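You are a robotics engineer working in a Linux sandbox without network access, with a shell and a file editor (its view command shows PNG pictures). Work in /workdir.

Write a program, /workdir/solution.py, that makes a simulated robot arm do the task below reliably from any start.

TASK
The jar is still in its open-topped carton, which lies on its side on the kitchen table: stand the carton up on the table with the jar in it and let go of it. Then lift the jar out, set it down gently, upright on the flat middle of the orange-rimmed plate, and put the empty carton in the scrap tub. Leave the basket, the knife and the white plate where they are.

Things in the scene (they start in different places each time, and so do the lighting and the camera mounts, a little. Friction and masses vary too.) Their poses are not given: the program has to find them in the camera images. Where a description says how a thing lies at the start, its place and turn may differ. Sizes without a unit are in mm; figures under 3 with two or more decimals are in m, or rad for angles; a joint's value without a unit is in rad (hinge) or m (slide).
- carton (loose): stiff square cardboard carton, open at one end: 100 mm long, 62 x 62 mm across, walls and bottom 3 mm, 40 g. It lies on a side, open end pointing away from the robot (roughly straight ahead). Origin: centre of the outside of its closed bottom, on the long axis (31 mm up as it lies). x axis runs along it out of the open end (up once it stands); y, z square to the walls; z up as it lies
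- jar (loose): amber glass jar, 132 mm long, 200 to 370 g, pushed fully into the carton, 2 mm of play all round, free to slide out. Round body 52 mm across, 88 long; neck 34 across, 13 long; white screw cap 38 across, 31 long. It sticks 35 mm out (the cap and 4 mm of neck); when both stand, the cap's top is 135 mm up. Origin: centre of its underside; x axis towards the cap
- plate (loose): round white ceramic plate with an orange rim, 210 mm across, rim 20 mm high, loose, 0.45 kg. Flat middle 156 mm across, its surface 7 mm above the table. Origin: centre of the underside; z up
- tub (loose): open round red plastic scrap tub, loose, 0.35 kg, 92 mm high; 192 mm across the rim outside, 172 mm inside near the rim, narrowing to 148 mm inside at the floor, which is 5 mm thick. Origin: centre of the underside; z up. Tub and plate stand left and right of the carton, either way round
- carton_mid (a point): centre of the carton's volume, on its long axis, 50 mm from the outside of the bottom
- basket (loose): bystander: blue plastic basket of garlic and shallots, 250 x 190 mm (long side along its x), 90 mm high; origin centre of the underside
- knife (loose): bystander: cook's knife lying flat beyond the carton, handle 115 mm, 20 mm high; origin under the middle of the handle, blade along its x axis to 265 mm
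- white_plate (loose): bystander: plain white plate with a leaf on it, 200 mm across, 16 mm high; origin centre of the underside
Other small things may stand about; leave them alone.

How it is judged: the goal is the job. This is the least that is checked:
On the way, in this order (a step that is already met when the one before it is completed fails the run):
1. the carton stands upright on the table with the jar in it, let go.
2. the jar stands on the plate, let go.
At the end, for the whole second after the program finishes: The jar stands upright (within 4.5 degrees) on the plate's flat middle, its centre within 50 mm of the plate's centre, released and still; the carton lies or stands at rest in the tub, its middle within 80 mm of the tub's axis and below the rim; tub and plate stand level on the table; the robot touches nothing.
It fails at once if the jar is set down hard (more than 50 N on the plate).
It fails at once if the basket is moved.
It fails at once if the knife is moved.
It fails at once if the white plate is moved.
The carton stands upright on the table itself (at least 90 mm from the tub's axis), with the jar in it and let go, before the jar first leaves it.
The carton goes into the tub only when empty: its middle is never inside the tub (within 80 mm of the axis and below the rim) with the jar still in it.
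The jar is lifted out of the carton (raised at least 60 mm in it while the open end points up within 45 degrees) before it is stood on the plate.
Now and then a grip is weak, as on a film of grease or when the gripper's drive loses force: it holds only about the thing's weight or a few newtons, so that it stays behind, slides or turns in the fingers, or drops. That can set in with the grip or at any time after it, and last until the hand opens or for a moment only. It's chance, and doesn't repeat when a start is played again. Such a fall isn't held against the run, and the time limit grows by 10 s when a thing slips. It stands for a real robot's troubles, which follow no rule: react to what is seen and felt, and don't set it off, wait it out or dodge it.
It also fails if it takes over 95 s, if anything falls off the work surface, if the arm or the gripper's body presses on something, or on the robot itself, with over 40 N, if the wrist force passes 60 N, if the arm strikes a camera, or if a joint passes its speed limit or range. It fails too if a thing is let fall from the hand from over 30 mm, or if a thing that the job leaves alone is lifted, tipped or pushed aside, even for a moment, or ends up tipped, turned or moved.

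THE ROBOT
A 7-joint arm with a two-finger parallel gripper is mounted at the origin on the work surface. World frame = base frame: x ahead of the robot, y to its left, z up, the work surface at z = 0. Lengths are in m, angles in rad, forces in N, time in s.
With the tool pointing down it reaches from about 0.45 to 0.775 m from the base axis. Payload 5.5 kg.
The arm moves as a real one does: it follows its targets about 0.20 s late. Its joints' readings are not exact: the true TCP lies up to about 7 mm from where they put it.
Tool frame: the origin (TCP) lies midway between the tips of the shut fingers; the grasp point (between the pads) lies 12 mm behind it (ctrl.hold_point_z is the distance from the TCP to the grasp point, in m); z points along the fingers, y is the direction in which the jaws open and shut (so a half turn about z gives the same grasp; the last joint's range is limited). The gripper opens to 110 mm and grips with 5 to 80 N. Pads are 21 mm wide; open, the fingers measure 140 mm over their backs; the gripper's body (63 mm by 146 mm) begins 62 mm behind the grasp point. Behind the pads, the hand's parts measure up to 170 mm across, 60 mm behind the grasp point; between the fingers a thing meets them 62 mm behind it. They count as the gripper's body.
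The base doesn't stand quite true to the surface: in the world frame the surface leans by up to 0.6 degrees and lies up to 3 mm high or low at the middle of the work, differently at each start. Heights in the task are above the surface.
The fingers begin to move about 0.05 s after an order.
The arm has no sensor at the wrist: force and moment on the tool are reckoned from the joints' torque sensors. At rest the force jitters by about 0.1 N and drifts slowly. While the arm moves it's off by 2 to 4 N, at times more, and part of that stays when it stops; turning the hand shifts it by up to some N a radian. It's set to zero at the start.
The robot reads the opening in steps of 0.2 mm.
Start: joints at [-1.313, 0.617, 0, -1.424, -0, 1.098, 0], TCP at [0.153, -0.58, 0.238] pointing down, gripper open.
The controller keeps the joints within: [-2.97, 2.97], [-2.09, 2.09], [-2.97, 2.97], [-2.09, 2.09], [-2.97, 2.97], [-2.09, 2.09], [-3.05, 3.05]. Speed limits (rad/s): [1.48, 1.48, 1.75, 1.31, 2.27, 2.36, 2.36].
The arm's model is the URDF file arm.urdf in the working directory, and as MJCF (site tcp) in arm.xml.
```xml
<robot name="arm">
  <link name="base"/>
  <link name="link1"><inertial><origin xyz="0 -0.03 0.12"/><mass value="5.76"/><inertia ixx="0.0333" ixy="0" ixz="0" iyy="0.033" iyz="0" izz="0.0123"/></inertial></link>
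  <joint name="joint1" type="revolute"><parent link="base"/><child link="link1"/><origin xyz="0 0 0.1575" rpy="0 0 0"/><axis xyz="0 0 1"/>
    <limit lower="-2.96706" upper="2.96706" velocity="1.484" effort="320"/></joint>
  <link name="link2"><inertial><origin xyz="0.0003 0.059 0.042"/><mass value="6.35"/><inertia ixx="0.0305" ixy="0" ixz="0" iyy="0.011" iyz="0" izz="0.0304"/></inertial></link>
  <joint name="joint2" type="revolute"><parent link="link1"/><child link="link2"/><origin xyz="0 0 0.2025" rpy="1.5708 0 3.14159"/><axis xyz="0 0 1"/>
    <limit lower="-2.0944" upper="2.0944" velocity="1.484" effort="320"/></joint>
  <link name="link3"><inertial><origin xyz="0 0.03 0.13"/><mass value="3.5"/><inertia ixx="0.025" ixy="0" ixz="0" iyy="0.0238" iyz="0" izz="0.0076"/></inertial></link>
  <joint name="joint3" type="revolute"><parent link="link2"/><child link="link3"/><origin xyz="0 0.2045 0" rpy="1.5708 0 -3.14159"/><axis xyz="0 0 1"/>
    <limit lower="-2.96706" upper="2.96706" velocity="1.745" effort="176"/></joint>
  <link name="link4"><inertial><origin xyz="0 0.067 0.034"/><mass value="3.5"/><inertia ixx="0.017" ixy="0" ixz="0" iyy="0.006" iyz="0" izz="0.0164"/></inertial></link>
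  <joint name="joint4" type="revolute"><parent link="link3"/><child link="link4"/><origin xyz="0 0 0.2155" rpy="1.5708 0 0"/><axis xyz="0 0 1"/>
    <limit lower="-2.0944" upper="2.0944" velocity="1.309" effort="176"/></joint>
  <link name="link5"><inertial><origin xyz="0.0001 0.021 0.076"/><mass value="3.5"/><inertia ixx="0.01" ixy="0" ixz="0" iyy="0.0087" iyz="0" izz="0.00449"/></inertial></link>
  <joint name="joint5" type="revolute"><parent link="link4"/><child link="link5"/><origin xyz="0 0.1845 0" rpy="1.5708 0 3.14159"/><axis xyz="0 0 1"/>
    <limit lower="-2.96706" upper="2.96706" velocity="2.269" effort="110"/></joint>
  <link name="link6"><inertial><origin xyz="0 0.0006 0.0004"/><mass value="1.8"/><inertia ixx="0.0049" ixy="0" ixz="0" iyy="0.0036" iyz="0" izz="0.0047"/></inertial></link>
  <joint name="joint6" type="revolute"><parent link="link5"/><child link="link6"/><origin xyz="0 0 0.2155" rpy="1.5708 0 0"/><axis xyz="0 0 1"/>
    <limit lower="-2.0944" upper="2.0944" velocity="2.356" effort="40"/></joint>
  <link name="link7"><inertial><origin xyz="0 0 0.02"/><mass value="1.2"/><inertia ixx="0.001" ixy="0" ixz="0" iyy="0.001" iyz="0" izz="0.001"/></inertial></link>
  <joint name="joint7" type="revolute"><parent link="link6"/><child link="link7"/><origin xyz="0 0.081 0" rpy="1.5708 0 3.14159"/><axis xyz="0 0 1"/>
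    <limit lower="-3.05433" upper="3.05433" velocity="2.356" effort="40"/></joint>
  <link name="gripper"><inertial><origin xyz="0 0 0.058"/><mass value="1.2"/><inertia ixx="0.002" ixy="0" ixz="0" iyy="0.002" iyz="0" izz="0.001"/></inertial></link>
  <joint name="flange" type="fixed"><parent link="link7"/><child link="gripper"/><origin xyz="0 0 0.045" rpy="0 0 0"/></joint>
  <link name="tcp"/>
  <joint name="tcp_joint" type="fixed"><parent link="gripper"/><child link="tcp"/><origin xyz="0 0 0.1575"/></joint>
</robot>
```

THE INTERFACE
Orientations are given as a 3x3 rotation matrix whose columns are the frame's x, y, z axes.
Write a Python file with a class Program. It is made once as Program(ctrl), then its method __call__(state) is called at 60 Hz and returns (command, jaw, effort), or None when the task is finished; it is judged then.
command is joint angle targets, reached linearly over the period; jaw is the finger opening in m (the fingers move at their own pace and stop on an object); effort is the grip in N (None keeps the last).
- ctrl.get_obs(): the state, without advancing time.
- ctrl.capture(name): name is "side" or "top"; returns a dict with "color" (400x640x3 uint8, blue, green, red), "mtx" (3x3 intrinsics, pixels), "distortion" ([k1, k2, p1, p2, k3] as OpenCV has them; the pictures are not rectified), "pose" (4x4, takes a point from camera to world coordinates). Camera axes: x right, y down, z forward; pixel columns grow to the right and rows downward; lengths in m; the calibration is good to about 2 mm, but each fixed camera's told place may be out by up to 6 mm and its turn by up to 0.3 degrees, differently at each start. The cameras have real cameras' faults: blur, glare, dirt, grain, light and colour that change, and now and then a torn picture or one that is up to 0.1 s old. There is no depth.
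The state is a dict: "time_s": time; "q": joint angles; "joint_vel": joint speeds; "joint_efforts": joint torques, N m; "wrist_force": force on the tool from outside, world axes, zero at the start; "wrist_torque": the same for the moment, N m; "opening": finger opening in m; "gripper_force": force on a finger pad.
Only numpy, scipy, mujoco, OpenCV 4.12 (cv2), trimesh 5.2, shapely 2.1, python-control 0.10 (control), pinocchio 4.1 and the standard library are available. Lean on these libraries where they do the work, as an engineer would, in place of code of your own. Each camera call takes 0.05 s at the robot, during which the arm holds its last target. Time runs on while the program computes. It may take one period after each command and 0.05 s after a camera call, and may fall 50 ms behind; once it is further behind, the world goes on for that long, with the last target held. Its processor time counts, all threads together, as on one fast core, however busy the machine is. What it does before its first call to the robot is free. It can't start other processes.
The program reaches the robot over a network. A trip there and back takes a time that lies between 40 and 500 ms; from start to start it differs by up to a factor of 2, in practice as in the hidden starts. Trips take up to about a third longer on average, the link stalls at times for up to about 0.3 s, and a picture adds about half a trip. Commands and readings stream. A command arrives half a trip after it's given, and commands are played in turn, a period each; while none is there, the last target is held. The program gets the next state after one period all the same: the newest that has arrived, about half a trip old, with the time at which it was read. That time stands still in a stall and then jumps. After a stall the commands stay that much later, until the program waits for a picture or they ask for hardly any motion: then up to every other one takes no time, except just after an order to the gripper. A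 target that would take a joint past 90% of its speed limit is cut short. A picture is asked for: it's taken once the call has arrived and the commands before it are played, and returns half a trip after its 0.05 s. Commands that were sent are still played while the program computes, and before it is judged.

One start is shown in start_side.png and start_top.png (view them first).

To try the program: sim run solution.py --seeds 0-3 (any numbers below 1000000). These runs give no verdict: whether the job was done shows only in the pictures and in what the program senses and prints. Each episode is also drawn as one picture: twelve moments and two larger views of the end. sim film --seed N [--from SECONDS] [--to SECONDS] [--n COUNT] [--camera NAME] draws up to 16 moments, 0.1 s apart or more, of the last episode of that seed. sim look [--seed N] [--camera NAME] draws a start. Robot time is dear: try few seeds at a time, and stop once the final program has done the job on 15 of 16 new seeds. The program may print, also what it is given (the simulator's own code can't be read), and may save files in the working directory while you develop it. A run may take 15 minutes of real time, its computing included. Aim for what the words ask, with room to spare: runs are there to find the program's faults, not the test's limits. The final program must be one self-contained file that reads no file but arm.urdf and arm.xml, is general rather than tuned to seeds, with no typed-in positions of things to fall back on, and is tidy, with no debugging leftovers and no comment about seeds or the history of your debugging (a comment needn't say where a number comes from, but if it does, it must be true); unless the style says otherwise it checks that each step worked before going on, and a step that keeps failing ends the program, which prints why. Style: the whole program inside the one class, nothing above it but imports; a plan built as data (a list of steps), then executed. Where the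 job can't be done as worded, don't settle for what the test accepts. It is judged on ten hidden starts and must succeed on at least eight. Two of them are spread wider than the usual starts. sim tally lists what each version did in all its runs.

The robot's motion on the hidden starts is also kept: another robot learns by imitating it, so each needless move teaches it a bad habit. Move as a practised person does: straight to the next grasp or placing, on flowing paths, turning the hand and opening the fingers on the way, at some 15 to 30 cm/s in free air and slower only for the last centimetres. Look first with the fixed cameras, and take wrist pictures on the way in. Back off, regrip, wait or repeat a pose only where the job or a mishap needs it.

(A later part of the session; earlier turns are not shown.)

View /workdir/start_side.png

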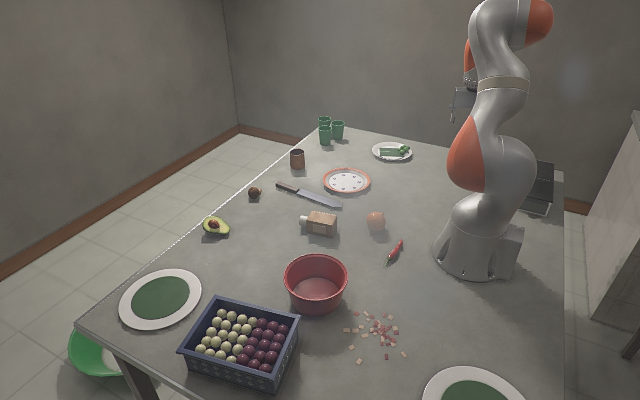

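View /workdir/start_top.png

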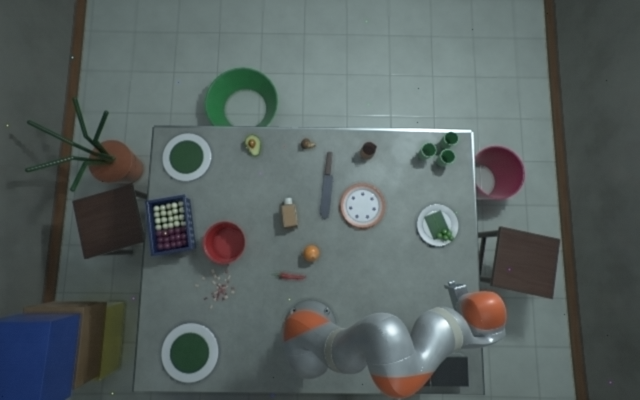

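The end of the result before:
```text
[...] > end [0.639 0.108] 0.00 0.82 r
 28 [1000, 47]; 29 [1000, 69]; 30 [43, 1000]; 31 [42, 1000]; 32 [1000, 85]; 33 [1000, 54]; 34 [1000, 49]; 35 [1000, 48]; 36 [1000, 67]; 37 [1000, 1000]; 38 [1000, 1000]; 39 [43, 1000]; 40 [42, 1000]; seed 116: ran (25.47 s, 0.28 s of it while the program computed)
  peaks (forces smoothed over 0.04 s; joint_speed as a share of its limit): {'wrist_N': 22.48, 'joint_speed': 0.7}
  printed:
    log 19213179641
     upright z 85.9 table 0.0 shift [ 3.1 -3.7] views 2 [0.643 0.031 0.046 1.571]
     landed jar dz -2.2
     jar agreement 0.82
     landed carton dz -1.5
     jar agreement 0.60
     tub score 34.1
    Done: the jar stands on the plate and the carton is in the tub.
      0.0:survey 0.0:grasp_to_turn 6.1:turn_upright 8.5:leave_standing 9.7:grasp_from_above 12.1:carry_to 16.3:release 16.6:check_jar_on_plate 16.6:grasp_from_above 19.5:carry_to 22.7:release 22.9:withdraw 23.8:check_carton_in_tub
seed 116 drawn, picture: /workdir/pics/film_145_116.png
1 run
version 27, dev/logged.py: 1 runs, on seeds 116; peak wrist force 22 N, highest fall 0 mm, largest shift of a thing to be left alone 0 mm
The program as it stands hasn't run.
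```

```bash
cd /workdir && python dev/trace.py 19213179641 6 4.0 10 | cut -c1-125; python dev/seq.py 116 side 230,170,370,290,480 4.6-6.1 6.6-8.4 8.6-10.4
```

View /tmp/a.png

```text
 4.03 grasp_to cmd  533.8  119.0   86.4 |  546.7   64.6  109.8 F   -1.6    2.1    1.3 T   0.04  -0.45   0.11 o 110.0/110 g 0.
 4.13 grasp_to cmd  533.8  119.0   81.2 |  541.8   88.7  103.8 F   -2.0    3.6    0.7 T   0.13  -0.39   0.09 o 110.0/110 g 0.
 4.24 grasp_to cmd  533.8  119.0   76.2 |  537.5  106.1   96.1 F   -1.9    3.1    0.6 T   0.22  -0.38   0.06 o 110.0/110 g 0.
 4.34 grasp_to cmd  533.8  119.0   71.2 |  535.3  113.8   89.5 F   -2.2    1.7   -0.0 T   0.17  -0.44   0.08 o 110.0/110 g 0.
 4.43 grasp_to cmd  534.2  118.3   67.1 |  534.5  116.8   84.2 F   -1.8    2.1    0.9 T   0.09  -0.44   0.11 o 110.0/110 g 0.
 4.53 grasp_to cmd  535.7  115.5   65.2 |  534.1  118.2   78.8 F   -0.5    2.7    1.6 T   0.02  -0.38   0.11 o 110.0/110 g 0.
 4.63 grasp_to cmd  537.9  111.3   65.0 |  534.0  118.6   73.8 F   -1.7    1.5    0.9 T   0.09  -0.44   0.10 o 110.0/110 g 0.
 4.73 grasp_to cmd  540.2  106.8   65.0 |  534.3  117.9   69.6 F   -1.6    2.0    0.5 T   0.09  -0.42   0.10 o 110.0/110 g 0.
 4.83 grasp_to cmd  542.1  103.1   64.2 |  535.4  115.9   67.0 F   -1.6    1.5    0.4 T   0.11  -0.42   0.09 o 110.0/110 g 0.
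 4.93 grasp_to cmd  542.9  101.4   61.0 |  537.2  112.6   65.8 F   -1.5    1.3    1.9 T   0.13  -0.45   0.09 o 110.0/110 g 0.
 5.04 grasp_to cmd  543.0  101.2   56.3 |  539.4  108.4   65.2 F   -1.5    1.8   -0.6 T  -0.03  -0.38   0.14 o 110.0/110 g 0.
 5.13 grasp_to cmd  543.0  101.2   51.3 |  541.0  105.3   64.1 F   -3.0    4.9    4.5 T   0.67  -0.01  -0.02 o 110.0/110 g 1.
 5.23 grasp_to cmd  543.0  101.2   46.4 |  542.1  103.3   61.7 F   -2.6    5.0    4.1 T   0.72   0.06  -0.06 o 110.0/110 g 1.
 5.34 grasp_to cmd  543.0  101.2   43.0 |  542.7  102.2   57.5 F   -3.1    3.3    4.3 T   0.86   0.02  -0.12 o 110.0/110 g 1.
 5.42 grasp_to cmd  543.0  101.2   42.0 |  542.9  101.8   53.8 F   -3.6    4.7    5.3 T   0.81  -0.03  -0.07 o 110.0/110 g 1.
 5.48 grasp_to cmd  543.0  101.2   42.0 |  542.9  101.7   51.1 F   -2.9    4.4    4.7 T   0.81   0.03  -0.09 o 110.0/110 g 1.
 5.48 grasp_to cmd  543.0  101.2   42.0 |  542.9  101.7   51.1 F   -2.9    4.4    4.7 T   0.81   0.03  -0.09 o 110.0/110 g 1.
 5.73 grasp_to cmd  543.0  101.2   42.0 |  542.9  101.5   43.5 F   -2.8    5.2    3.6 T   0.72   0.09  -0.07 o 110.0/0 g 1.8 
 5.84 grasp_to cmd  543.0  101.2   42.0 |  542.9  101.5   42.6 F   -3.2    4.7    3.8 T   0.75   0.10  -0.08 o 110.0/0 g 1.8 
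 5.94 grasp_to cmd  543.0  101.2   42.0 |  542.9  101.5   42.3 F   -5.5    8.0    5.8 T   1.27   0.37  -0.23 o 107.1/0 g 2.6 
 6.03 grasp_to cmd  543.0  101.2   42.0 |  542.9  101.5   42.2 F   -3.4    4.2    3.5 T   0.66  -0.03  -0.05 o 81.0/0 g 1.5 
 6.13 turn_upr cmd  543.0  101.2   42.1 |  543.0  101.4   42.2 F   -3.3    3.2    5.7 T   0.67   0.21  -0.05 o 63.7/0 g 12.6 
 6.23 turn_upr cmd  543.1  101.3   44.5 |  543.0  101.4   42.2 F   -3.4    3.3    6.1 T   0.63   0.25  -0.04 o 63.7/0 g 12.6 
 6.34 turn_upr cmd  543.2  101.3   53.2 |  543.0  101.4   42.2 F   -3.4    3.4    6.1 T   0.64   0.26  -0.05 o 63.7/0 g 12.6 
 6.44 turn_upr cmd  544.0  100.9   65.1 |  543.0  101.4   42.2 F   -2.8    3.5    3.0 T   0.65   0.00  -0.02 o 63.7/0 g 12.6 
 6.54 turn_upr cmd  548.7   98.3   74.4 |  542.9  101.4   43.1 F   -0.8    1.8   -4.9 T   0.06  -0.49   0.11 o 63.7/0 g 12.5 
 6.62 turn_upr cmd  557.1   93.4   81.3 |  543.0  101.3   46.6 F   -0.5    1.3   -4.0 T   0.13  -0.45   0.06 o 63.7/0 g 12.5 
 6.74 turn_upr cmd  566.3   87.8   87.7 |  543.6  101.2   55.8 F   -1.7    3.3   -3.4 T  -0.04  -0.42   0.14 o 63.7/0 g 12.5 
 6.84 turn_upr cmd  575.5   81.9   94.1 |  546.1  100.1   64.9 F   -1.9    0.7   -1.9 T   0.16  -0.33   0.05 o 63.7/0 g 12.5 
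 6.94 turn_upr cmd  584.6   75.8  100.5 |  551.4   97.4   72.9 F   -2.6    2.0   -3.2 T  -0.08  -0.26   0.11 o 63.7/0 g 12.5 
 7.03 turn_upr cmd  593.6   69.4  106.3 |  558.2   93.6   79.3 F   -2.5    1.7   -2.5 T  -0.17  -0.17   0.10 o 63.7/0 g 12.5 
 7.14 turn_upr cmd  602.1   63.3  108.8 |  567.4   88.3   86.3 F   -1.9    1.4   -2.1 T  -0.25   0.11   0.04 o 63.7/0 g 12.5 
 7.24 turn_upr cmd  610.2   58.0  108.1 |  576.3   82.7   92.6 F   -1.9    1.8   -3.1 T  -0.35   0.24   0.04 o 63.7/0 g 12.5 
 7.33 turn_upr cmd  618.1   53.2  106.6 |  584.7   77.1   98.1 F   -0.9    2.2   -2.7 T  -0.43   0.47   0.01 o 63.7/0 g 12.5 
 7.44 turn_upr cmd  625.8   48.6  105.1 |  594.4   70.0  102.8 F   -1.5    0.8   -1.4 T  -0.33   0.62  -0.00 o 63.7/0 g 12.5 
 7.53 turn_upr cmd  633.5   44.0  103.6 |  602.4   63.9  104.5 F   -2.0    0.7   -2.2 T  -0.33   0.74  -0.01 o 63.7/0 g 12.5 
 7.63 turn_upr cmd  641.2   39.2  102.2 |  610.8   57.5  104.5 F   -2.5    2.3   -1.3 T  -0.47   0.91  -0.06 o 63.7/0 g 12.5 
 7.73 turn_upr cmd  648.5   34.1  100.8 |  619.1   52.1  103.7 F   -2.1    1.8   -1.9 T  -0.35   1.12  -0.04 o 63.7/0 g 12.5 
 7.84 turn_upr cmd  652.9   30.5   97.9 |  627.8   47.0  102.5 F   -1.7    1.2   -1.7 T  -0.31   1.35  -0.05 o 63.7/0 g 12.5 
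 7.93 turn_upr cmd  654.0   29.5   92.9 |  635.1   43.1  101.4 F   -2.4    1.9   -2.6 T  -0.35   1.40  -0.10 o 63.7/0 g 12.5 
 8.04 turn_upr cmd  654.0   29.5   87.8 |  643.3   38.4  100.1 F   -1.8    1.8   -3.4 T  -0.28   1.51  -0.10 o 63.7/0 g 12.5 
 8.13 turn_upr cmd  654.0   29.5   84.8 |  648.6   34.7   98.6 F   -0.9    2.0   -1.7 T  -0.27   1.77  -0.16 o 63.7/0 g 12.5 
 8.24 turn_upr cmd  654.1   29.5   83.2 |  652.0   31.8   95.4 F   -1.5    1.4   -2.7 T  -0.22   1.77  -0.13 o 63.7/0 g 12.5 
 8.34 turn_upr cmd  654.1   29.5   81.7 |  653.2   30.5   91.5 F   -1.6    1.3   -2.4 T  -0.17   1.85  -0.09 o 63.7/0 g 12.5 
 8.44 turn_upr cmd  654.1   29.5   80.2 |  653.6   29.9   87.9 F   -2.1    2.6   -1.2 T  -0.21   1.77  -0.12 o 63.7/0 g 12.5 
 8.53 leave_st cmd  654.0   29.9   85.9 |  654.2   30.2   86.4 F   -6.0   10.0   15.9 T   0.79  -0.65   1.37 o 63.6/88 g 12.9
 9.20 leave_st cmd  654.0   29.9   85.9 |  653.8   29.9   85.6 F   -1.2    0.9   -1.9 T  -0.12   1.86  -0.05 o 62.6/88 g 12.8
 9.29 leave_st cmd  654.0   29.9   85.9 |  653.9   29.9   85.9 F   -1.2    1.2    0.4 T  -0.12   1.31  -0.07 o 79.5/88 g 0.0 
 9.40 leave_st cmd  654.0   29.9   85.9 |  654.0   29.9   85.9 F   -1.1    1.0    0.6 T  -0.11   1.32  -0.06 o 86.7/88 g 0.0 
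 9.50 leave_st cmd  654.0   29.9   85.9 |  654.0   29.9   85.9 F   -1.3    0.9    0.5 T  -0.11   1.32  -0.06 o 87.5/88 g 0.0 
 9.60 leave_st cmd  654.0   29.9   85.9 |  654.0   29.9   85.9 F   -1.2    1.0    0.7 T  -0.11   1.32  -0.07 o 87.5/88 g 0.0 
 9.69 leave_st cmd  654.0   29.9   85.9 |  654.0   29.9   85.9 F   -1.1    1.1    0.4 T  -0.12   1.32  -0.06 o 87.5/88 g 0.0 
 9.73 grasp_fr cmd  654.0   29.9   85.9 |  653.9   29.9   85.9 F   -1.3    1.1    0.5 T  -0.12   1.32  -0.07 o 87.5/85 g 0.0
```

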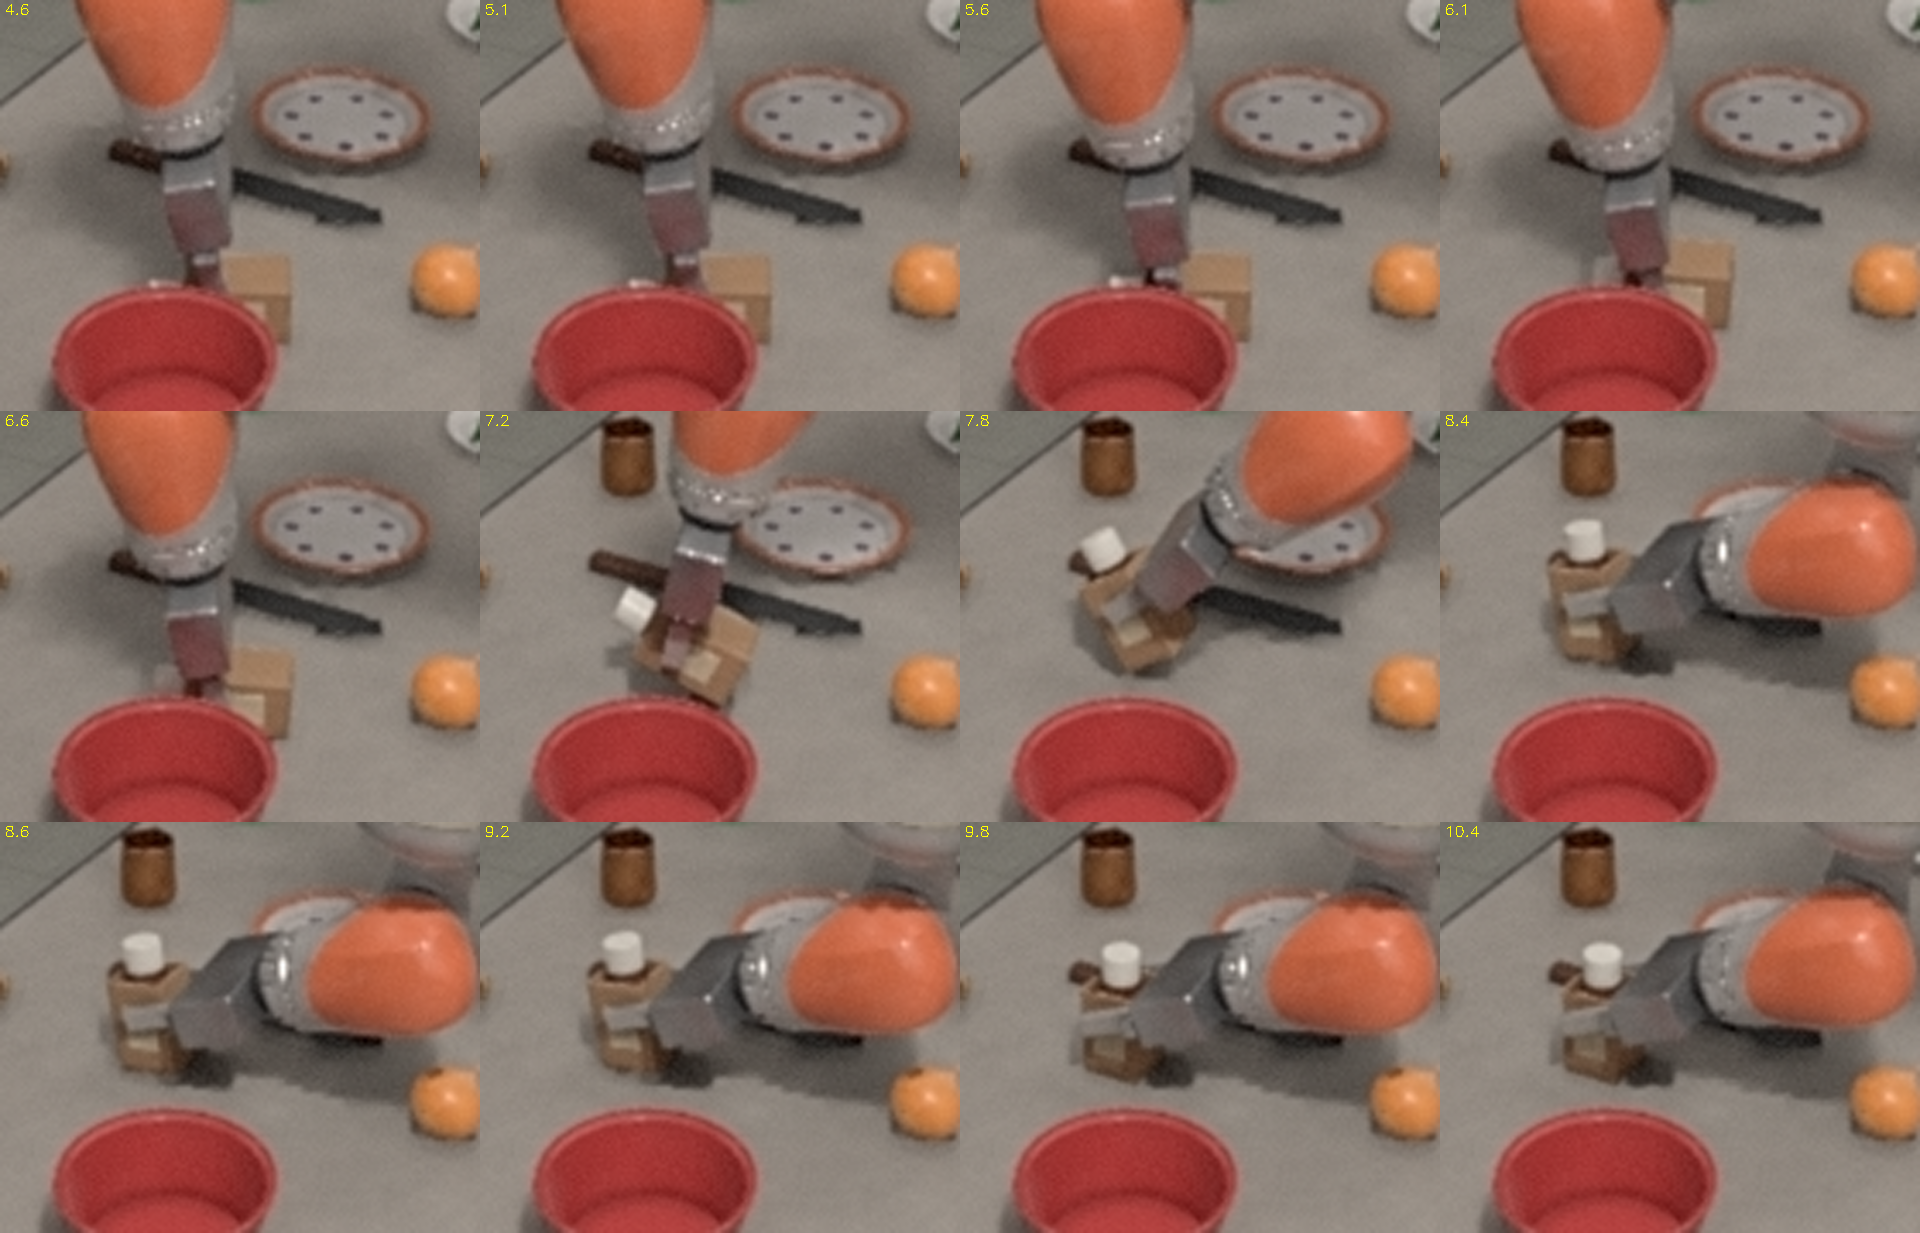

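```bash
cd /workdir && python dev/trace.py 18982138673 8 4.3 7.3 | cut -c1-135; echo; python dev/trace.py 18070778678 12 3.8 6 | cut -c1-135;  echo; python dev/trace.py 18070881826 12 4.1 6 | cut -c1-135; python dev/replay.py 82138673 | tail -2
```

```text
 4.40 grasp_to cmd  561.4  -10.5   42.0 |  561.8  -17.5   49.8 F   -1.0    3.2   -2.8 T  -0.22  -0.88   0.35 o 110.0/0 g 0.0 
 4.53 grasp_to cmd  561.4  -10.5   42.0 |  561.5  -12.9   44.6 F   -1.4    3.0   -0.8 T  -0.51  -0.79   0.60 o 110.0/0 g 0.6 
 4.67 grasp_to cmd  561.4  -10.5   42.0 |  561.5  -11.3   42.7 F   -2.1    2.7   -2.6 T  -0.34  -0.99   0.54 o 71.2/0 g 0.2 
 4.80 turn_upr cmd  561.5  -10.5   42.7 |  561.4  -11.0   42.5 F   -2.0   -1.4    6.7 T  -1.23   0.18   1.23 o 62.4/0 g 12.8 
 4.93 turn_upr cmd  561.8  -10.5   51.3 |  561.5  -10.7   42.2 F   -2.4    2.3   -1.4 T  -0.42  -1.03   0.66 o 61.9/0 g 2.5 
 5.07 turn_upr cmd  563.2   -9.9   66.9 |  561.4  -10.6   42.4 F   -2.2    2.2   -2.8 T  -0.41  -1.01   0.61 o 61.9/0 g 1.5 
 5.20 turn_upr cmd  571.9   -6.0   77.6 |  561.6  -10.6   47.0 F   -0.8    2.4   -3.7 T  -0.45  -0.92   0.61 o 61.9/0 g 1.5 
 5.33 turn_upr cmd  585.2    0.1   85.5 |  562.9  -10.2   58.1 F    0.8    2.0   -2.2 T  -0.46  -0.69   0.50 o 61.9/0 g 1.5 
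 5.47 turn_upr cmd  598.5    6.5   93.3 |  568.2   -8.0   69.6 F   -2.4    2.3   -2.0 T  -0.59  -0.79   0.61 o 61.9/0 g 1.5 
 5.60 turn_upr cmd  611.8   13.3  101.1 |  578.1   -3.4   78.6 F   -0.1    2.1   -3.0 T  -0.24  -0.85   0.23 o 61.8/0 g 13.0 
 5.73 turn_upr cmd  624.8   20.0  107.9 |  590.4    2.4   86.7 F   -0.7    2.9   -2.2 T  -0.31  -0.75   0.25 o 61.8/0 g 13.0 
 5.86 turn_upr cmd  636.8   25.8  109.0 |  602.6    8.4   94.0 F   -1.6    2.8   -3.3 T  -0.36  -0.55   0.22 o 61.8/0 g 13.0 
 6.00 turn_upr cmd  648.2   31.0  107.1 |  616.6   15.5  101.5 F   -1.2    3.9   -2.3 T  -0.52  -0.28   0.21 o 61.8/0 g 13.0 
 6.12 turn_upr cmd  659.6   36.4  105.2 |  628.5   21.4  105.2 F   -0.7    1.8   -2.9 T  -0.25  -0.06   0.09 o 61.8/0 g 13.0 
 6.26 turn_upr cmd  670.9   41.9  103.3 |  640.5   27.1  105.4 F   -0.2    2.6   -1.5 T  -0.35   0.31   0.03 o 61.8/0 g 13.0 
 6.39 turn_upr cmd  682.2   47.6  101.4 |  652.3   32.4  104.1 F   -2.4    2.0    3.1 T  -1.02   0.45  -0.09 o 61.8/0 g 13.0 
 6.53 turn_upr cmd  691.4   52.6   99.0 |  664.7   38.1  102.2 F   -2.9    2.7    3.3 T  -0.80   0.68  -0.14 o 61.8/0 g 13.0 
 6.67 turn_upr cmd  694.0   54.1   92.9 |  676.2   43.7  100.3 F   -2.3    3.4    2.0 T  -0.71   1.04  -0.22 o 61.8/0 g 13.0 
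 6.79 turn_upr cmd  694.1   54.1   86.6 |  685.6   48.8   98.5 F   -2.1    2.9    1.2 T  -0.64   1.07  -0.24 o 61.8/0 g 13.0 
 6.93 turn_upr cmd  693.4   53.5   87.4 |  691.8   52.2   95.4 F    0.6    0.8    9.2 T  -1.24  -0.30  -0.76 o 61.8/0 g 13.0 
 6.97 leave_st cmd  691.8   52.2   94.4 |  693.0   52.6   94.2 F    3.0   -1.5   12.5 T  -1.37  -1.16  -0.94 o 61.8/0 g 13.0 cpu 0.16

 3.89 grasp_to cmd  497.7  -53.8   42.0 |  496.5  -59.1   47.9 F   -0.5    2.4   -1.4 T  -0.16  -1.04  -0.03 o 110.0/0 g 0.0 
 4.09 grasp_to cmd  497.7  -53.8   42.0 |  497.5  -54.7   43.0 F    0.7    2.9   -0.3 T  -0.08  -1.08  -0.07 o 87.0/0 g 0.0 
 4.28 turn_upr cmd  497.8  -53.8   43.1 |  497.6  -54.2   42.5 F   -0.4   -2.8    9.4 T  -0.54   0.33   0.63 o 63.6/0 g 12.5 
 4.48 turn_upr cmd  498.4  -53.7   61.3 |  497.7  -54.1   42.6 F    0.1    0.0    0.3 T  -0.42  -0.89   0.20 o 63.6/0 g 12.6 
 4.69 turn_upr cmd  511.1  -51.2   78.5 |  498.1  -53.8   52.0 F    0.5    1.3   -4.7 T  -0.29  -1.48  -0.04 o 63.6/0 g 12.5 
 4.88 turn_upr cmd  533.6  -46.5   90.2 |  504.3  -52.7   68.9 F   -0.2    0.9   -3.4 T  -0.26  -1.19  -0.00 o 63.6/0 g 12.5 
 5.08 turn_upr cmd  556.1  -41.3  101.8 |  521.8  -49.1   82.2 F    0.5    1.9   -3.2 T  -0.08  -0.96  -0.01 o 63.6/0 g 12.5 
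 5.28 turn_upr cmd  577.6  -36.1  109.3 |  542.6  -44.6   93.3 F    0.7    1.1   -2.7 T  -0.03  -0.62   0.00 o 63.6/0 g 12.5 
 5.49 turn_upr cmd  597.1  -32.1  107.1 |  566.2  -39.1  103.9 F    0.6    2.0   -1.4 T   0.11  -0.20   0.03 o 63.6/0 g 12.5 
 5.69 turn_upr cmd  616.3  -27.8  104.2 |  586.5  -34.8  105.7 F    0.6    1.4   -1.6 T   0.17   0.17   0.05 o 63.6/0 g 12.5 
 5.89 turn_upr cmd  635.5  -23.2  101.3 |  606.2  -30.6  103.4 F    0.5    2.0   -2.5 T   0.16   0.62   0.06 o 63.6/0 g 12.5 

 4.10 grasp_to cmd  553.5   10.5   42.0 |  551.7    2.7   50.9 F    0.8   -0.2    0.4 T  -0.36  -0.80   0.15 o 110.0/110 g 0.0 
 4.30 grasp_to cmd  553.5   10.5   42.0 |  553.1    9.0   43.6 F    0.8   -0.2    1.0 T  -0.36  -0.78   0.14 o 110.0/0 g 0.0 
 4.50 grasp_to cmd  553.5   10.5   42.0 |  553.4   10.1   42.3 F    0.4   -3.3    2.2 T  -0.59  -0.59   0.59 o 67.8/0 g 0.9 
 4.69 turn_upr cmd  553.7   10.5   46.7 |  553.4   10.3   42.2 F    0.1   -3.8    5.4 T  -0.65  -0.15   0.64 o 62.9/0 g 12.7 
 4.69 turn_upr cmd  555.2   10.5   68.5 |  553.4   10.3   42.2 F    0.1   -3.8    5.4 T  -0.65  -0.15   0.64 o 62.9/0 g 12.7 
 5.09 turn_upr cmd  566.6    9.8   82.4 |  553.5   10.5   43.6 F    0.5   -0.2   -4.4 T  -0.43  -1.46   0.09 o 62.9/0 g 12.7 
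 5.28 turn_upr cmd  580.7    8.9   93.9 |  554.0   10.5   53.5 F    0.1   -2.3   -4.2 T  -0.43  -1.41   0.37 o 62.9/0 g 12.7 
 5.51 turn_upr cmd  594.8    8.0  105.3 |  560.3   10.3   72.5 F    0.4   -0.2   -3.6 T  -0.28  -1.26   0.06 o 62.9/0 g 12.7 
 5.70 turn_upr cmd  607.9    7.2  109.0 |  571.7    9.6   84.6 F    0.5   -1.3   -3.4 T  -0.24  -0.96   0.32 o 62.9/0 g 12.7 
 5.91 turn_upr cmd  620.0    6.5  106.1 |  586.0    8.5   96.5 F    1.4   -0.0   -3.2 T  -0.11  -0.58   0.17 o 62.9/0 g 12.7 
   27.8 grasp_from onplate 0.82 intub   0 carton [ 0.67  0.04 -0.01  1.57]  73
   35.7 check_cart onplate 0.61 intub  33 carton [0.54 0.27 0.96 0.  ]  27
```

```bash
cd /workdir && python -m pyflakes solution.py 2>/dev/null; sed -n '/def _grasp_to_turn/,/def _turn_upright/p;/def _find_at_start/,/def _find_dishes/p' solution.py; sim run solution.py --seeds 120-123 | grep -v drawn; sim tally | tail -1
```

```text
    def _grasp_to_turn(self, name, grip_name):
        """Grasps a lying thing with the hand leaning so that a quarter turn will stand it on a free spot."""
        grip, place = self.GRIPS[grip_name], self.place[name]
        point = place[:2] + (grip.along - self.MIDDLE) * self._unit(place[2])
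        slot, clear, point = self._way_down(name, grip, point)
        height = self._support(point) + grip.height
        spot = self._free_spot(name, point)
        offset = grip.height - self.WIDTH[name] / 2
        steepest = np.clip(np.arcsin(np.clip((0.745 - np.hypot(*point)) / 0.27, 0, 1)), 0.4, self.UP / 2)

        def options():
            for swivel, lean, side in product((0, 0.5, -0.5), (steepest, 0.4, 0.2), (1, -1)):
                half_turn = np.pi if side < 0 else 0
                heading = self._azimuth(spot) + swivel
                start = np.r_[point, height, self._facing(place[2] + half_turn, point), -side * lean]
                end = np.r_[spot - offset * self._unit(heading), self.table + grip.along,
                            self._facing(heading + half_turn, spot), side * min(self.UP - lean, self.MAX_TILT)]
                if max(abs(pose[3] - self._azimuth(pose)) for pose in (start, end)) > 2.8:
                    continue
                lifted, midway = start + [0, 0, 0.03, 0, side * 0.12], (start + end) / 2
                midway[2] = self.table + np.hypot(grip.along, grip.height) + 0.028
                turn = [(lifted, self.APPROACH), (midway, self.TRAVEL)] + self._landing(end, 0.028, 0.014)
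                yield self._reach(start, slot, clear, creep=name == "jar"), turn

        reach, self.turn_legs = self._best_option(options(), name, grip)
        self.jaw = grip.gap
        yield from self._move(reach, touch_below=height + 0.015 if name == "jar" else None)
        yield from self._close(grip)

    def _way_down(self, name, grip, point):
        """Where the hand is, (x, y) each, as it comes astride a lying thing, starts down again, and grasps.

        Beside the tub the nearer finger goes down the middle of the slot, and nudges the thing out until
        the knuckles clear the rim. Beside the knife the hand ends off-centre, so that the closing fingers
        draw the thing away from the blade and cannot shove it in.
        """
        footprint = shapely.MultiPoint(self._posed(self.shapes[name], self.place[name])[0][1][:, :2]).convex_hull
        from_knife = self._across(name, shapely.shortest_line(self.knife, footprint.centroid).coords[0])
        from_tub = self._across(name, self.tub)
        play = (grip.gap - self.WIDTH[name]) / 2
        room = np.linalg.norm(point - grip.gap / 2 * from_tub - self.tub) - self.TUB.radius
        slot = point + np.clip((play + self.FINGER - room) / 2, 0, 0.7 * play) * from_tub
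        clear = point + max(self.KNUCKLE + 0.015 - room, 0) * from_tub
        return slot, clear, clear + np.clip(0.03 - footprint.distance(self.knife), 0, 0.75 * play) * from_knife

    def _across(self, name, point):
        """The direction square to a lying thing that leads away from a point."""
        across = self._unit(self.place[name][2] + self.UP)
        return across if (self.place[name][:2] - point) @ across > 0 else -across

    def _turn_upright(self):
    def _find_at_start(self):
        self._look()
        self._find_dishes()
        for view in self.views:    # the tub may hide part of the carton
            view.tub = self._mask(view, self.shapes["tub"], np.r_[self.tub, 0, self.UP], 5) > 0
            view.tub &= cv2.dilate(view.evidence[..., self.RED], np.ones((3, 3), np.uint8)) > 0.3
            view.evidence[view.tub] *= np.arange(5) == self.RED
        left, right = sorted((self.tub[1], self.plate[1]), reverse=True)
        between = (self.grid[..., 1] < left) & (self.grid[..., 1] > right) & (self._distance(self.plate) > 0.11)
        rough, _ = self._locate("carton", between & (np.abs(self._distance(np.zeros(2)) - 0.58) < 0.18), (0,))

        # Each camera is off in its own way: fit the carton in each, and meet where the sight lines do.
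        box = self.shapes["carton"]
        tuned = [self._tuned_to_carton(view, rough) for view in self.views]
        fits = [(view, self._fit(box, rough, (0, 1, 2), [view])[0]) for view in tuned]
        fits = [(view, fit) for view, fit in fits if self._agreement(box, fit, [view]) > 0.65]
        if not fits or np.linalg.norm(fits[0][1][:2] - fits[-1][1][:2]) > 0.04:
            raise self.Mishap("the carton is not clearly seen")
        rays = [np.r_[rough[:2], 0] - view.pose[:3, 3] for view, _ in fits]
        weights = [np.eye(2) - np.outer(ray[:2], ray[:2]) / (ray @ ray) for ray in rays]
        point = np.linalg.solve(sum(weights), sum(weight @ fit[:2] for weight, (_, fit) in zip(weights, fits)))
        for view, fit in fits:
            self.shift[view.name][:2] = point - fit[:2]
            view.pose[:2, 3] += point - fit[:2]
        yaw = self._fit(box, np.r_[point, rough[2:]], (2,), [view for view, _ in fits])[0][2]
        if self._unit(yaw) @ point < 0:    # the open end points away from the robot
            yaw += np.pi
        self.place = dict.fromkeys(("carton", "jar"), np.r_[point, yaw, 0])
        self.knife = self._find_knife()
        self._find_dishes()    # once more, now that the cameras agree

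        for view in self.views:
            bare = self._mask(view, self.shapes["packed carton"], self.place["carton"], 7)[..., None] == 0
            self.background[view.name] = SimpleNamespace(tones=view.tones * bare, evidence=view.evidence * bare,
                                                         tub=view.tub)

    def _tuned_to_carton(self, view, place):
        """The view with its evidence for card judged by the tint that the carton has in this very picture."""
        evidence, tints = view.evidence.copy(), view.tones[..., 1:]
        inside = self._mask(view, self.shapes["carton"], place, 1) * evidence[..., self.SEEN] > 0
        if inside.any():
            tint = np.median(tints[inside], 0)
            share = tints @ tint / max(tint @ tint, 0.06 ** 2)
            evidence[..., self.CARD] = np.interp(share, (0.2, 0.8, 1.6, 2.2), (0, 1, 1, 0)) * evidence[..., self.SEEN]
        return SimpleNamespace(**{**vars(view), "evidence": evidence})

    def _find_dishes(self):
seed 120: ran (23.67 s, 0.28 s of it while the program computed)
  peaks (forces smoothed over 0.04 s; joint_speed as a share of its limit): {'wrist_N': 26.09, 'joint_speed': 0.69}
  printed:
    Done: the jar stands on the plate and the carton is in the tub.
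seed 121: ran (37.53 s, 0.87 s of it while the program computed)
  peaks (forces smoothed over 0.04 s; joint_speed as a share of its limit): {'wrist_N': 26.71, 'joint_speed': 0.67}
  printed:
    5.3 s, stand the carton up: the load slipped out of the fingers
    17.3 s, put the jar on the plate: the load slipped out of the fingers
    Done: the jar stands on the plate and the carton is in the tub.
seed 122: ran (24.87 s, 0.27 s of it while the program computed)
  peaks (forces smoothed over 0.04 s; joint_speed as a share of its limit): {'wrist_N': 25.59, 'joint_speed': 0.69}
  printed:
    Done: the jar stands on the plate and the carton is in the tub.
seed 123: ran (24.76 s, 0.27 s of it while the program computed)
  peaks (forces smoothed over 0.04 s; joint_speed as a share of its limit): {'wrist_N': 27.23, 'joint_speed': 0.7}
  printed:
    Done: the jar stands on the plate and the carton is in the tub.
4 run
version 28, solution.py as it stands: 4 runs, on seeds 120-123; peak wrist force 27 N, highest fall 0 mm, largest shift of a thing to be left alone 0 mm
```

```bash
cd /workdir && sim run solution.py --seeds 124-127 | grep -v drawn; sim tally | tail -1; python dev/ends.py 120 127
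```

View /tmp/a.png

```text
seed 124: ran (26.72 s, 0.33 s of it while the program computed)
  peaks (forces smoothed over 0.04 s; joint_speed as a share of its limit): {'wrist_N': 18.99, 'joint_speed': 0.7}
  printed:
    22.0 s, put the carton in the tub: the carton is not seen in the tub
    Done: the jar stands on the plate and the carton is in the tub.
seed 125: ran (23.89 s, 0.27 s of it while the program computed)
  peaks (forces smoothed over 0.04 s; joint_speed as a share of its limit): {'wrist_N': 23.26, 'joint_speed': 0.7}
  printed:
    Done: the jar stands on the plate and the carton is in the tub.
seed 126: ran (25.56 s, 0.28 s of it while the program computed)
  peaks (forces smoothed over 0.04 s; joint_speed as a share of its limit): {'wrist_N': 29.43, 'joint_speed': 0.7}
  printed:
    Done: the jar stands on the plate and the carton is in the tub.
seed 127: ran (23.79 s, 0.28 s of it while the program computed)
  peaks (forces smoothed over 0.04 s; joint_speed as a share of its limit): {'wrist_N': 19.09, 'joint_speed': 0.69}
  printed:
    Done: the jar stands on the plate and the carton is in the tub.
4 run
version 28, solution.py as it stands: 8 runs, on seeds 120-127; peak wrist force 29 N, highest fall 0 mm, largest shift of a thing to be left alone 0 mm
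```

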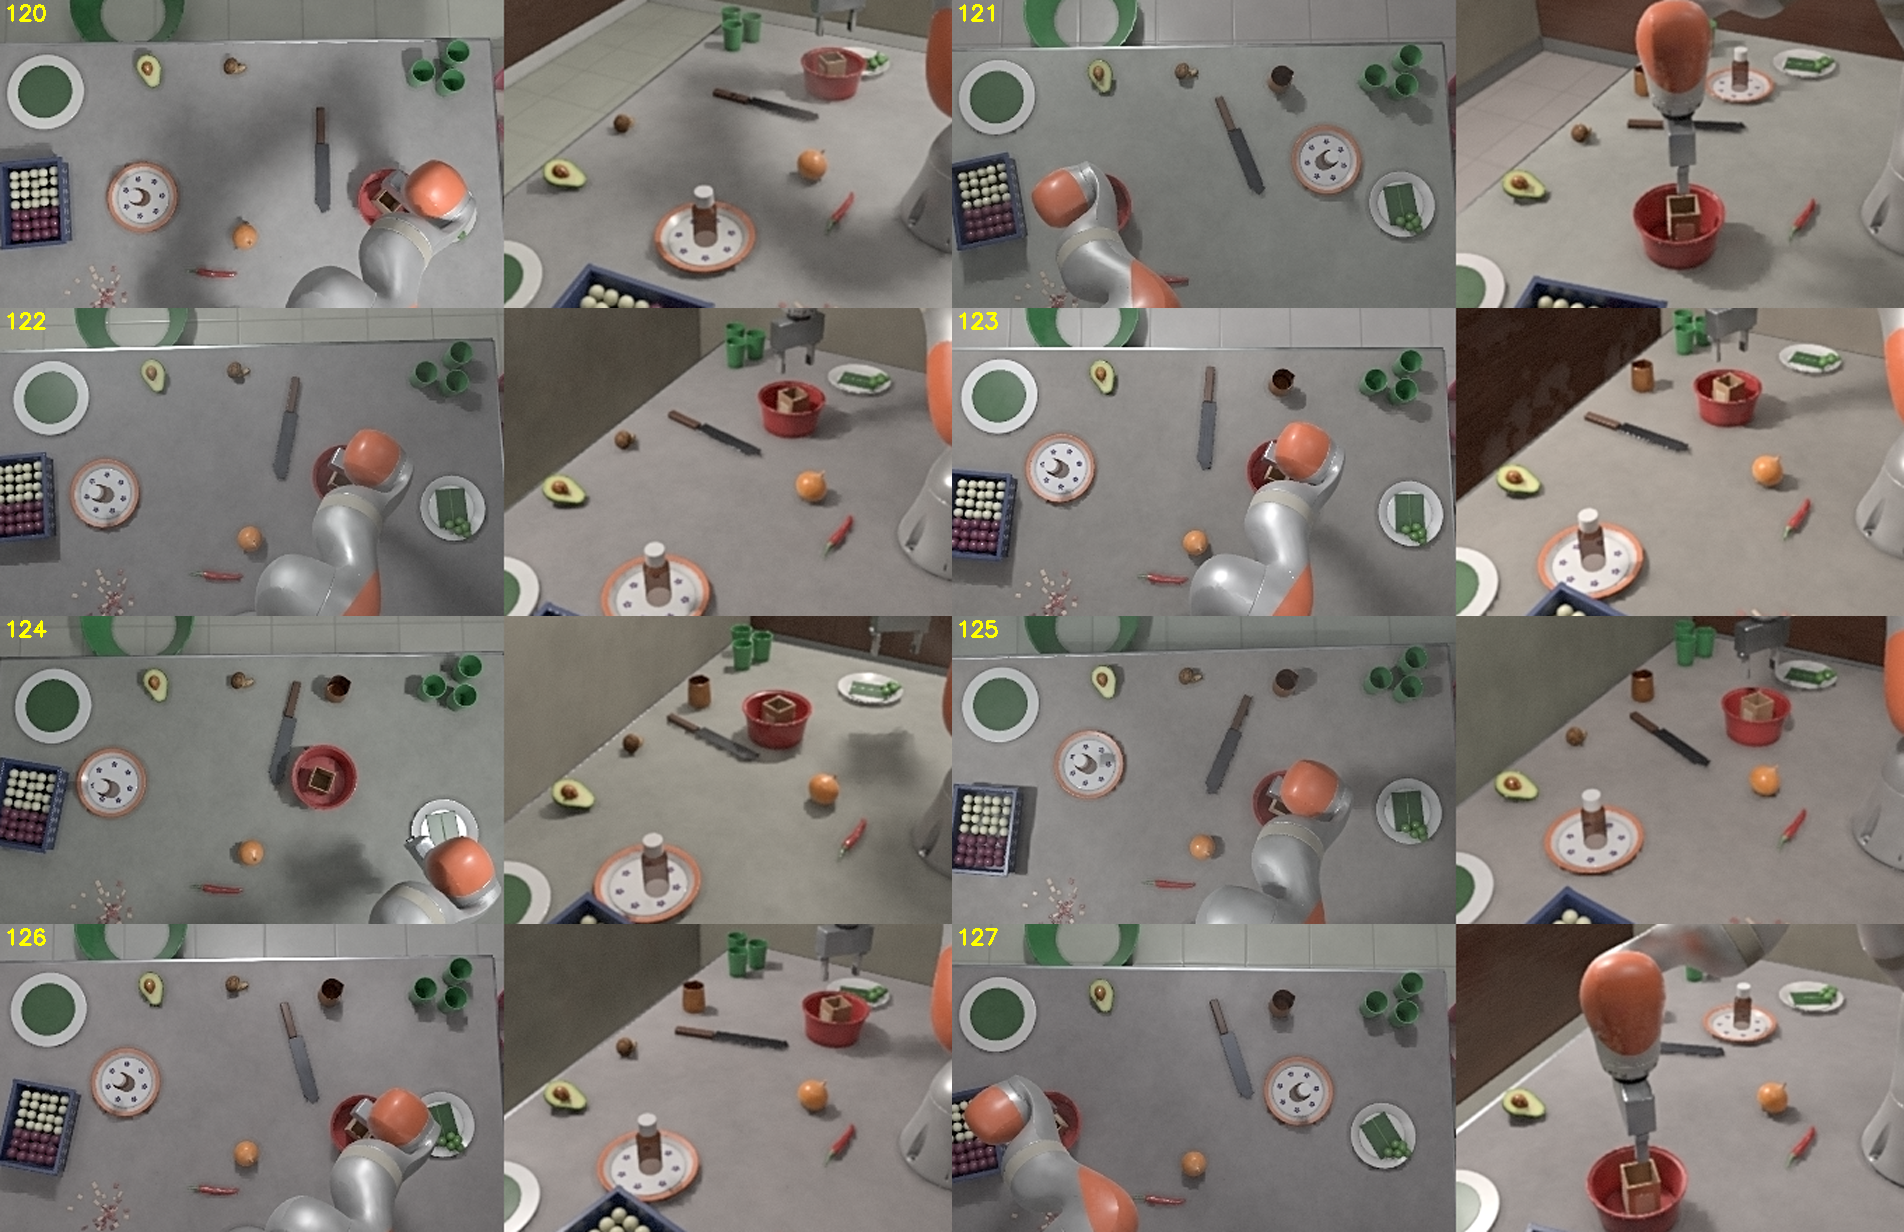

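```bash
cd /workdir && sim run solution.py --seeds 128-131 | grep -v drawn; sim tally | tail -1
```

```text
seed 128: ran (24.01 s, 0.28 s of it while the program computed)
  peaks (forces smoothed over 0.04 s; joint_speed as a share of its limit): {'wrist_N': 18.75, 'joint_speed': 0.7}
  printed:
    Done: the jar stands on the plate and the carton is in the tub.
seed 129: ran (27.14 s, 0.33 s of it while the program computed)
  peaks (forces smoothed over 0.04 s; joint_speed as a share of its limit): {'wrist_N': 27.4, 'joint_speed': 0.7}
  printed:
    Done: the jar stands on the plate and the carton is in the tub.
seed 130: ran (24.27 s, 0.28 s of it while the program computed)
  peaks (forces smoothed over 0.04 s; joint_speed as a share of its limit): {'wrist_N': 23.64, 'joint_speed': 0.7}
  printed:
    Done: the jar stands on the plate and the carton is in the tub.
seed 131: ran (25.09 s, 0.27 s of it while the program computed)
  peaks (forces smoothed over 0.04 s; joint_speed as a share of its limit): {'wrist_N': 24.27, 'joint_speed': 0.7}
  printed:
    Done: the jar stands on the plate and the carton is in the tub.
4 run
version 28, solution.py as it stands: 12 runs, on seeds 120-131; peak wrist force 29 N, highest fall 0 mm, largest shift of a thing to be left alone 0 mm
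```

```bash
cd /workdir && sim run solution.py --seeds 132-135 | grep -v drawn; sim tally | tail -1; python dev/ends.py 128 135
```

View /tmp/a.png

```text
seed 132: ran (29.47 s, 0.6 s of it while the program computed)
  peaks (forces smoothed over 0.04 s; joint_speed as a share of its limit): {'wrist_N': 21.8, 'joint_speed': 0.69}
  printed:
    10.4 s, put the jar on the plate: the load slipped out of the fingers
    Done: the jar stands on the plate and the carton is in the tub.
seed 133: ran (24.43 s, 0.28 s of it while the program computed)
  peaks (forces smoothed over 0.04 s; joint_speed as a share of its limit): {'wrist_N': 22.32, 'joint_speed': 0.7}
  printed:
    Done: the jar stands on the plate and the carton is in the tub.
seed 134: ran (25.92 s, 0.33 s of it while the program computed)
  peaks (forces smoothed over 0.04 s; joint_speed as a share of its limit): {'wrist_N': 26.91, 'joint_speed': 0.7}
  printed:
    Done: the jar stands on the plate and the carton is in the tub.
seed 135: ran (27.03 s, 0.31 s of it while the program computed)
  peaks (forces smoothed over 0.04 s; joint_speed as a share of its limit): {'wrist_N': 25.16, 'joint_speed': 0.69}
  printed:
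    Done: the jar stands on the plate and the carton is in the tub.
4 run
version 28, solution.py as it stands: 16 runs, on seeds 120-135; peak wrist force 29 N, highest fall 0 mm, largest shift of a thing to be left alone 0 mm
```

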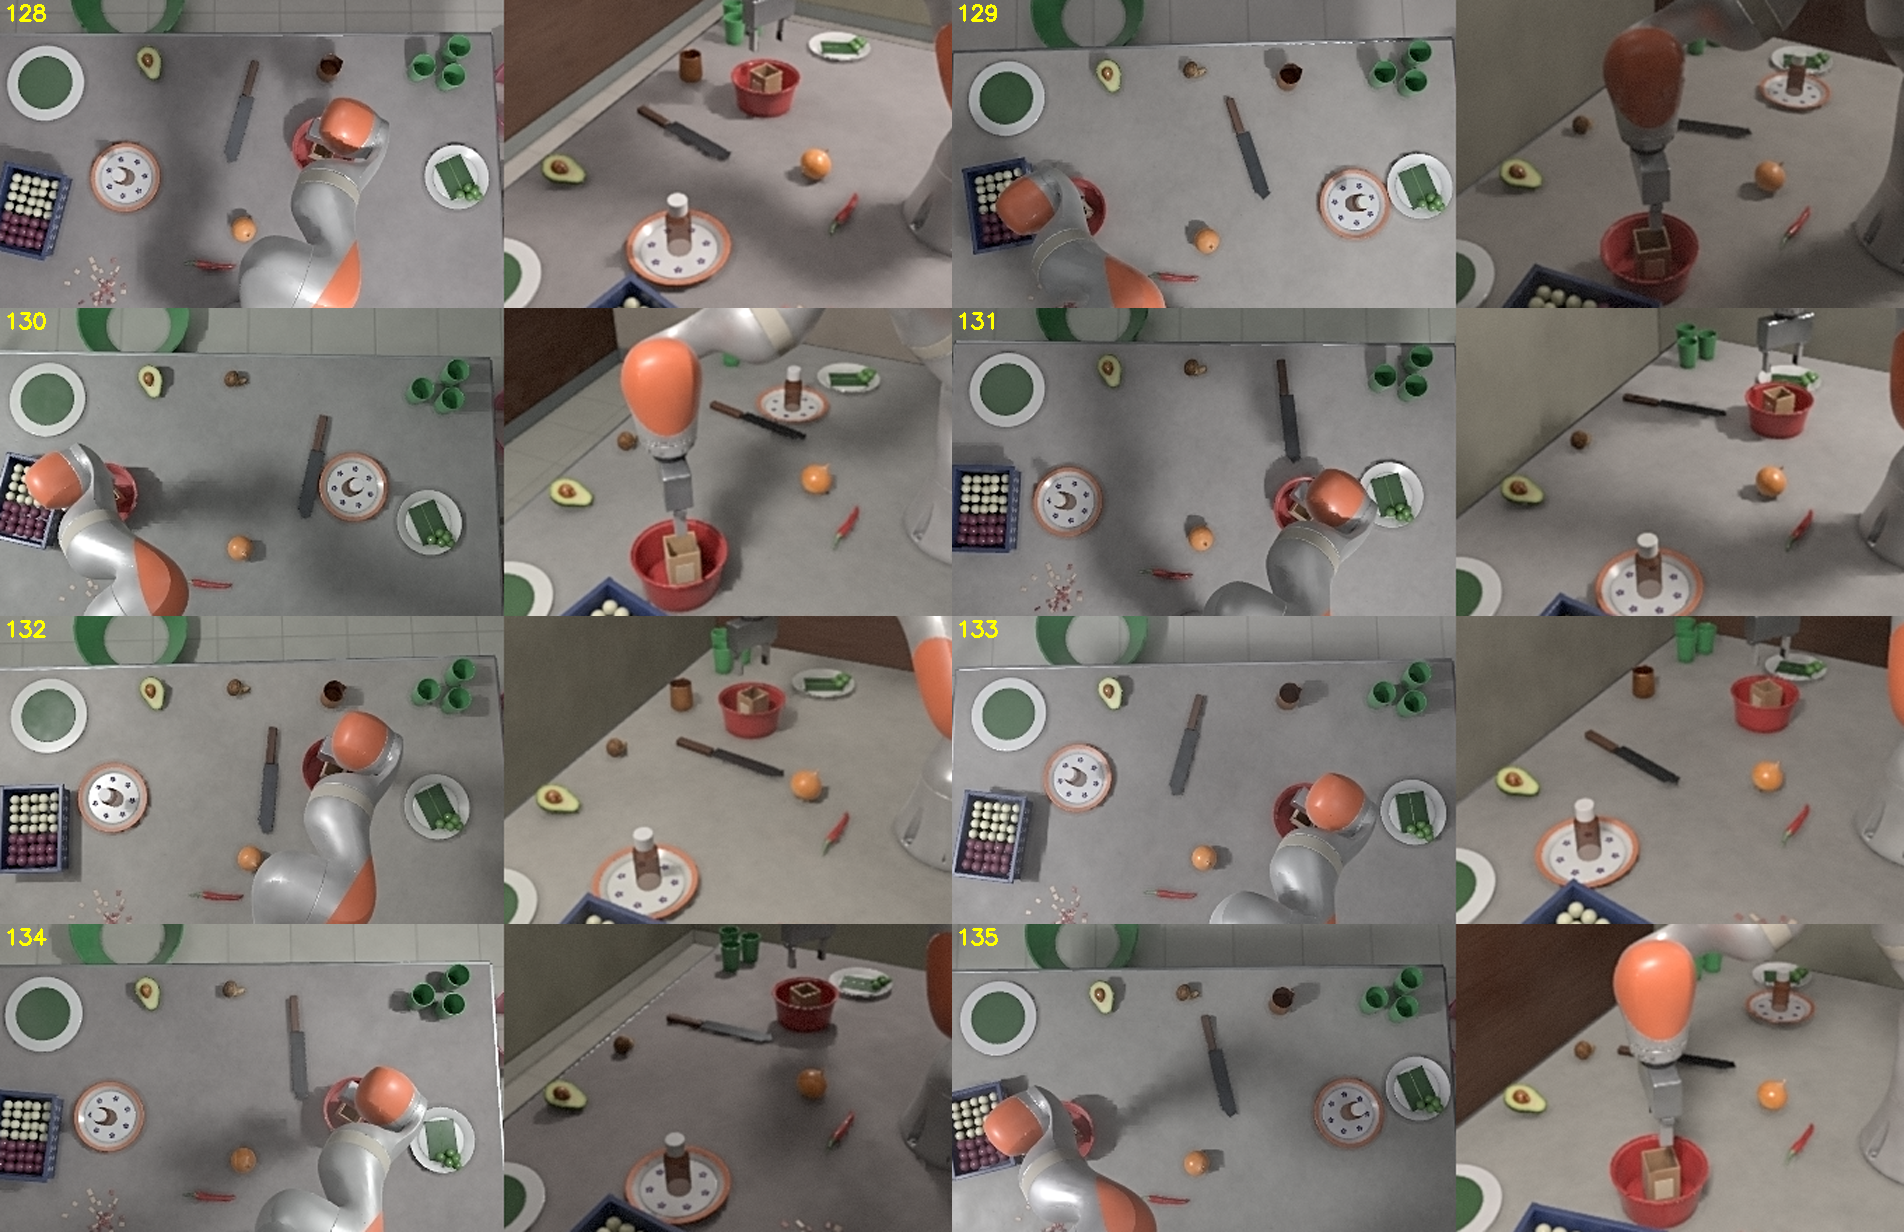

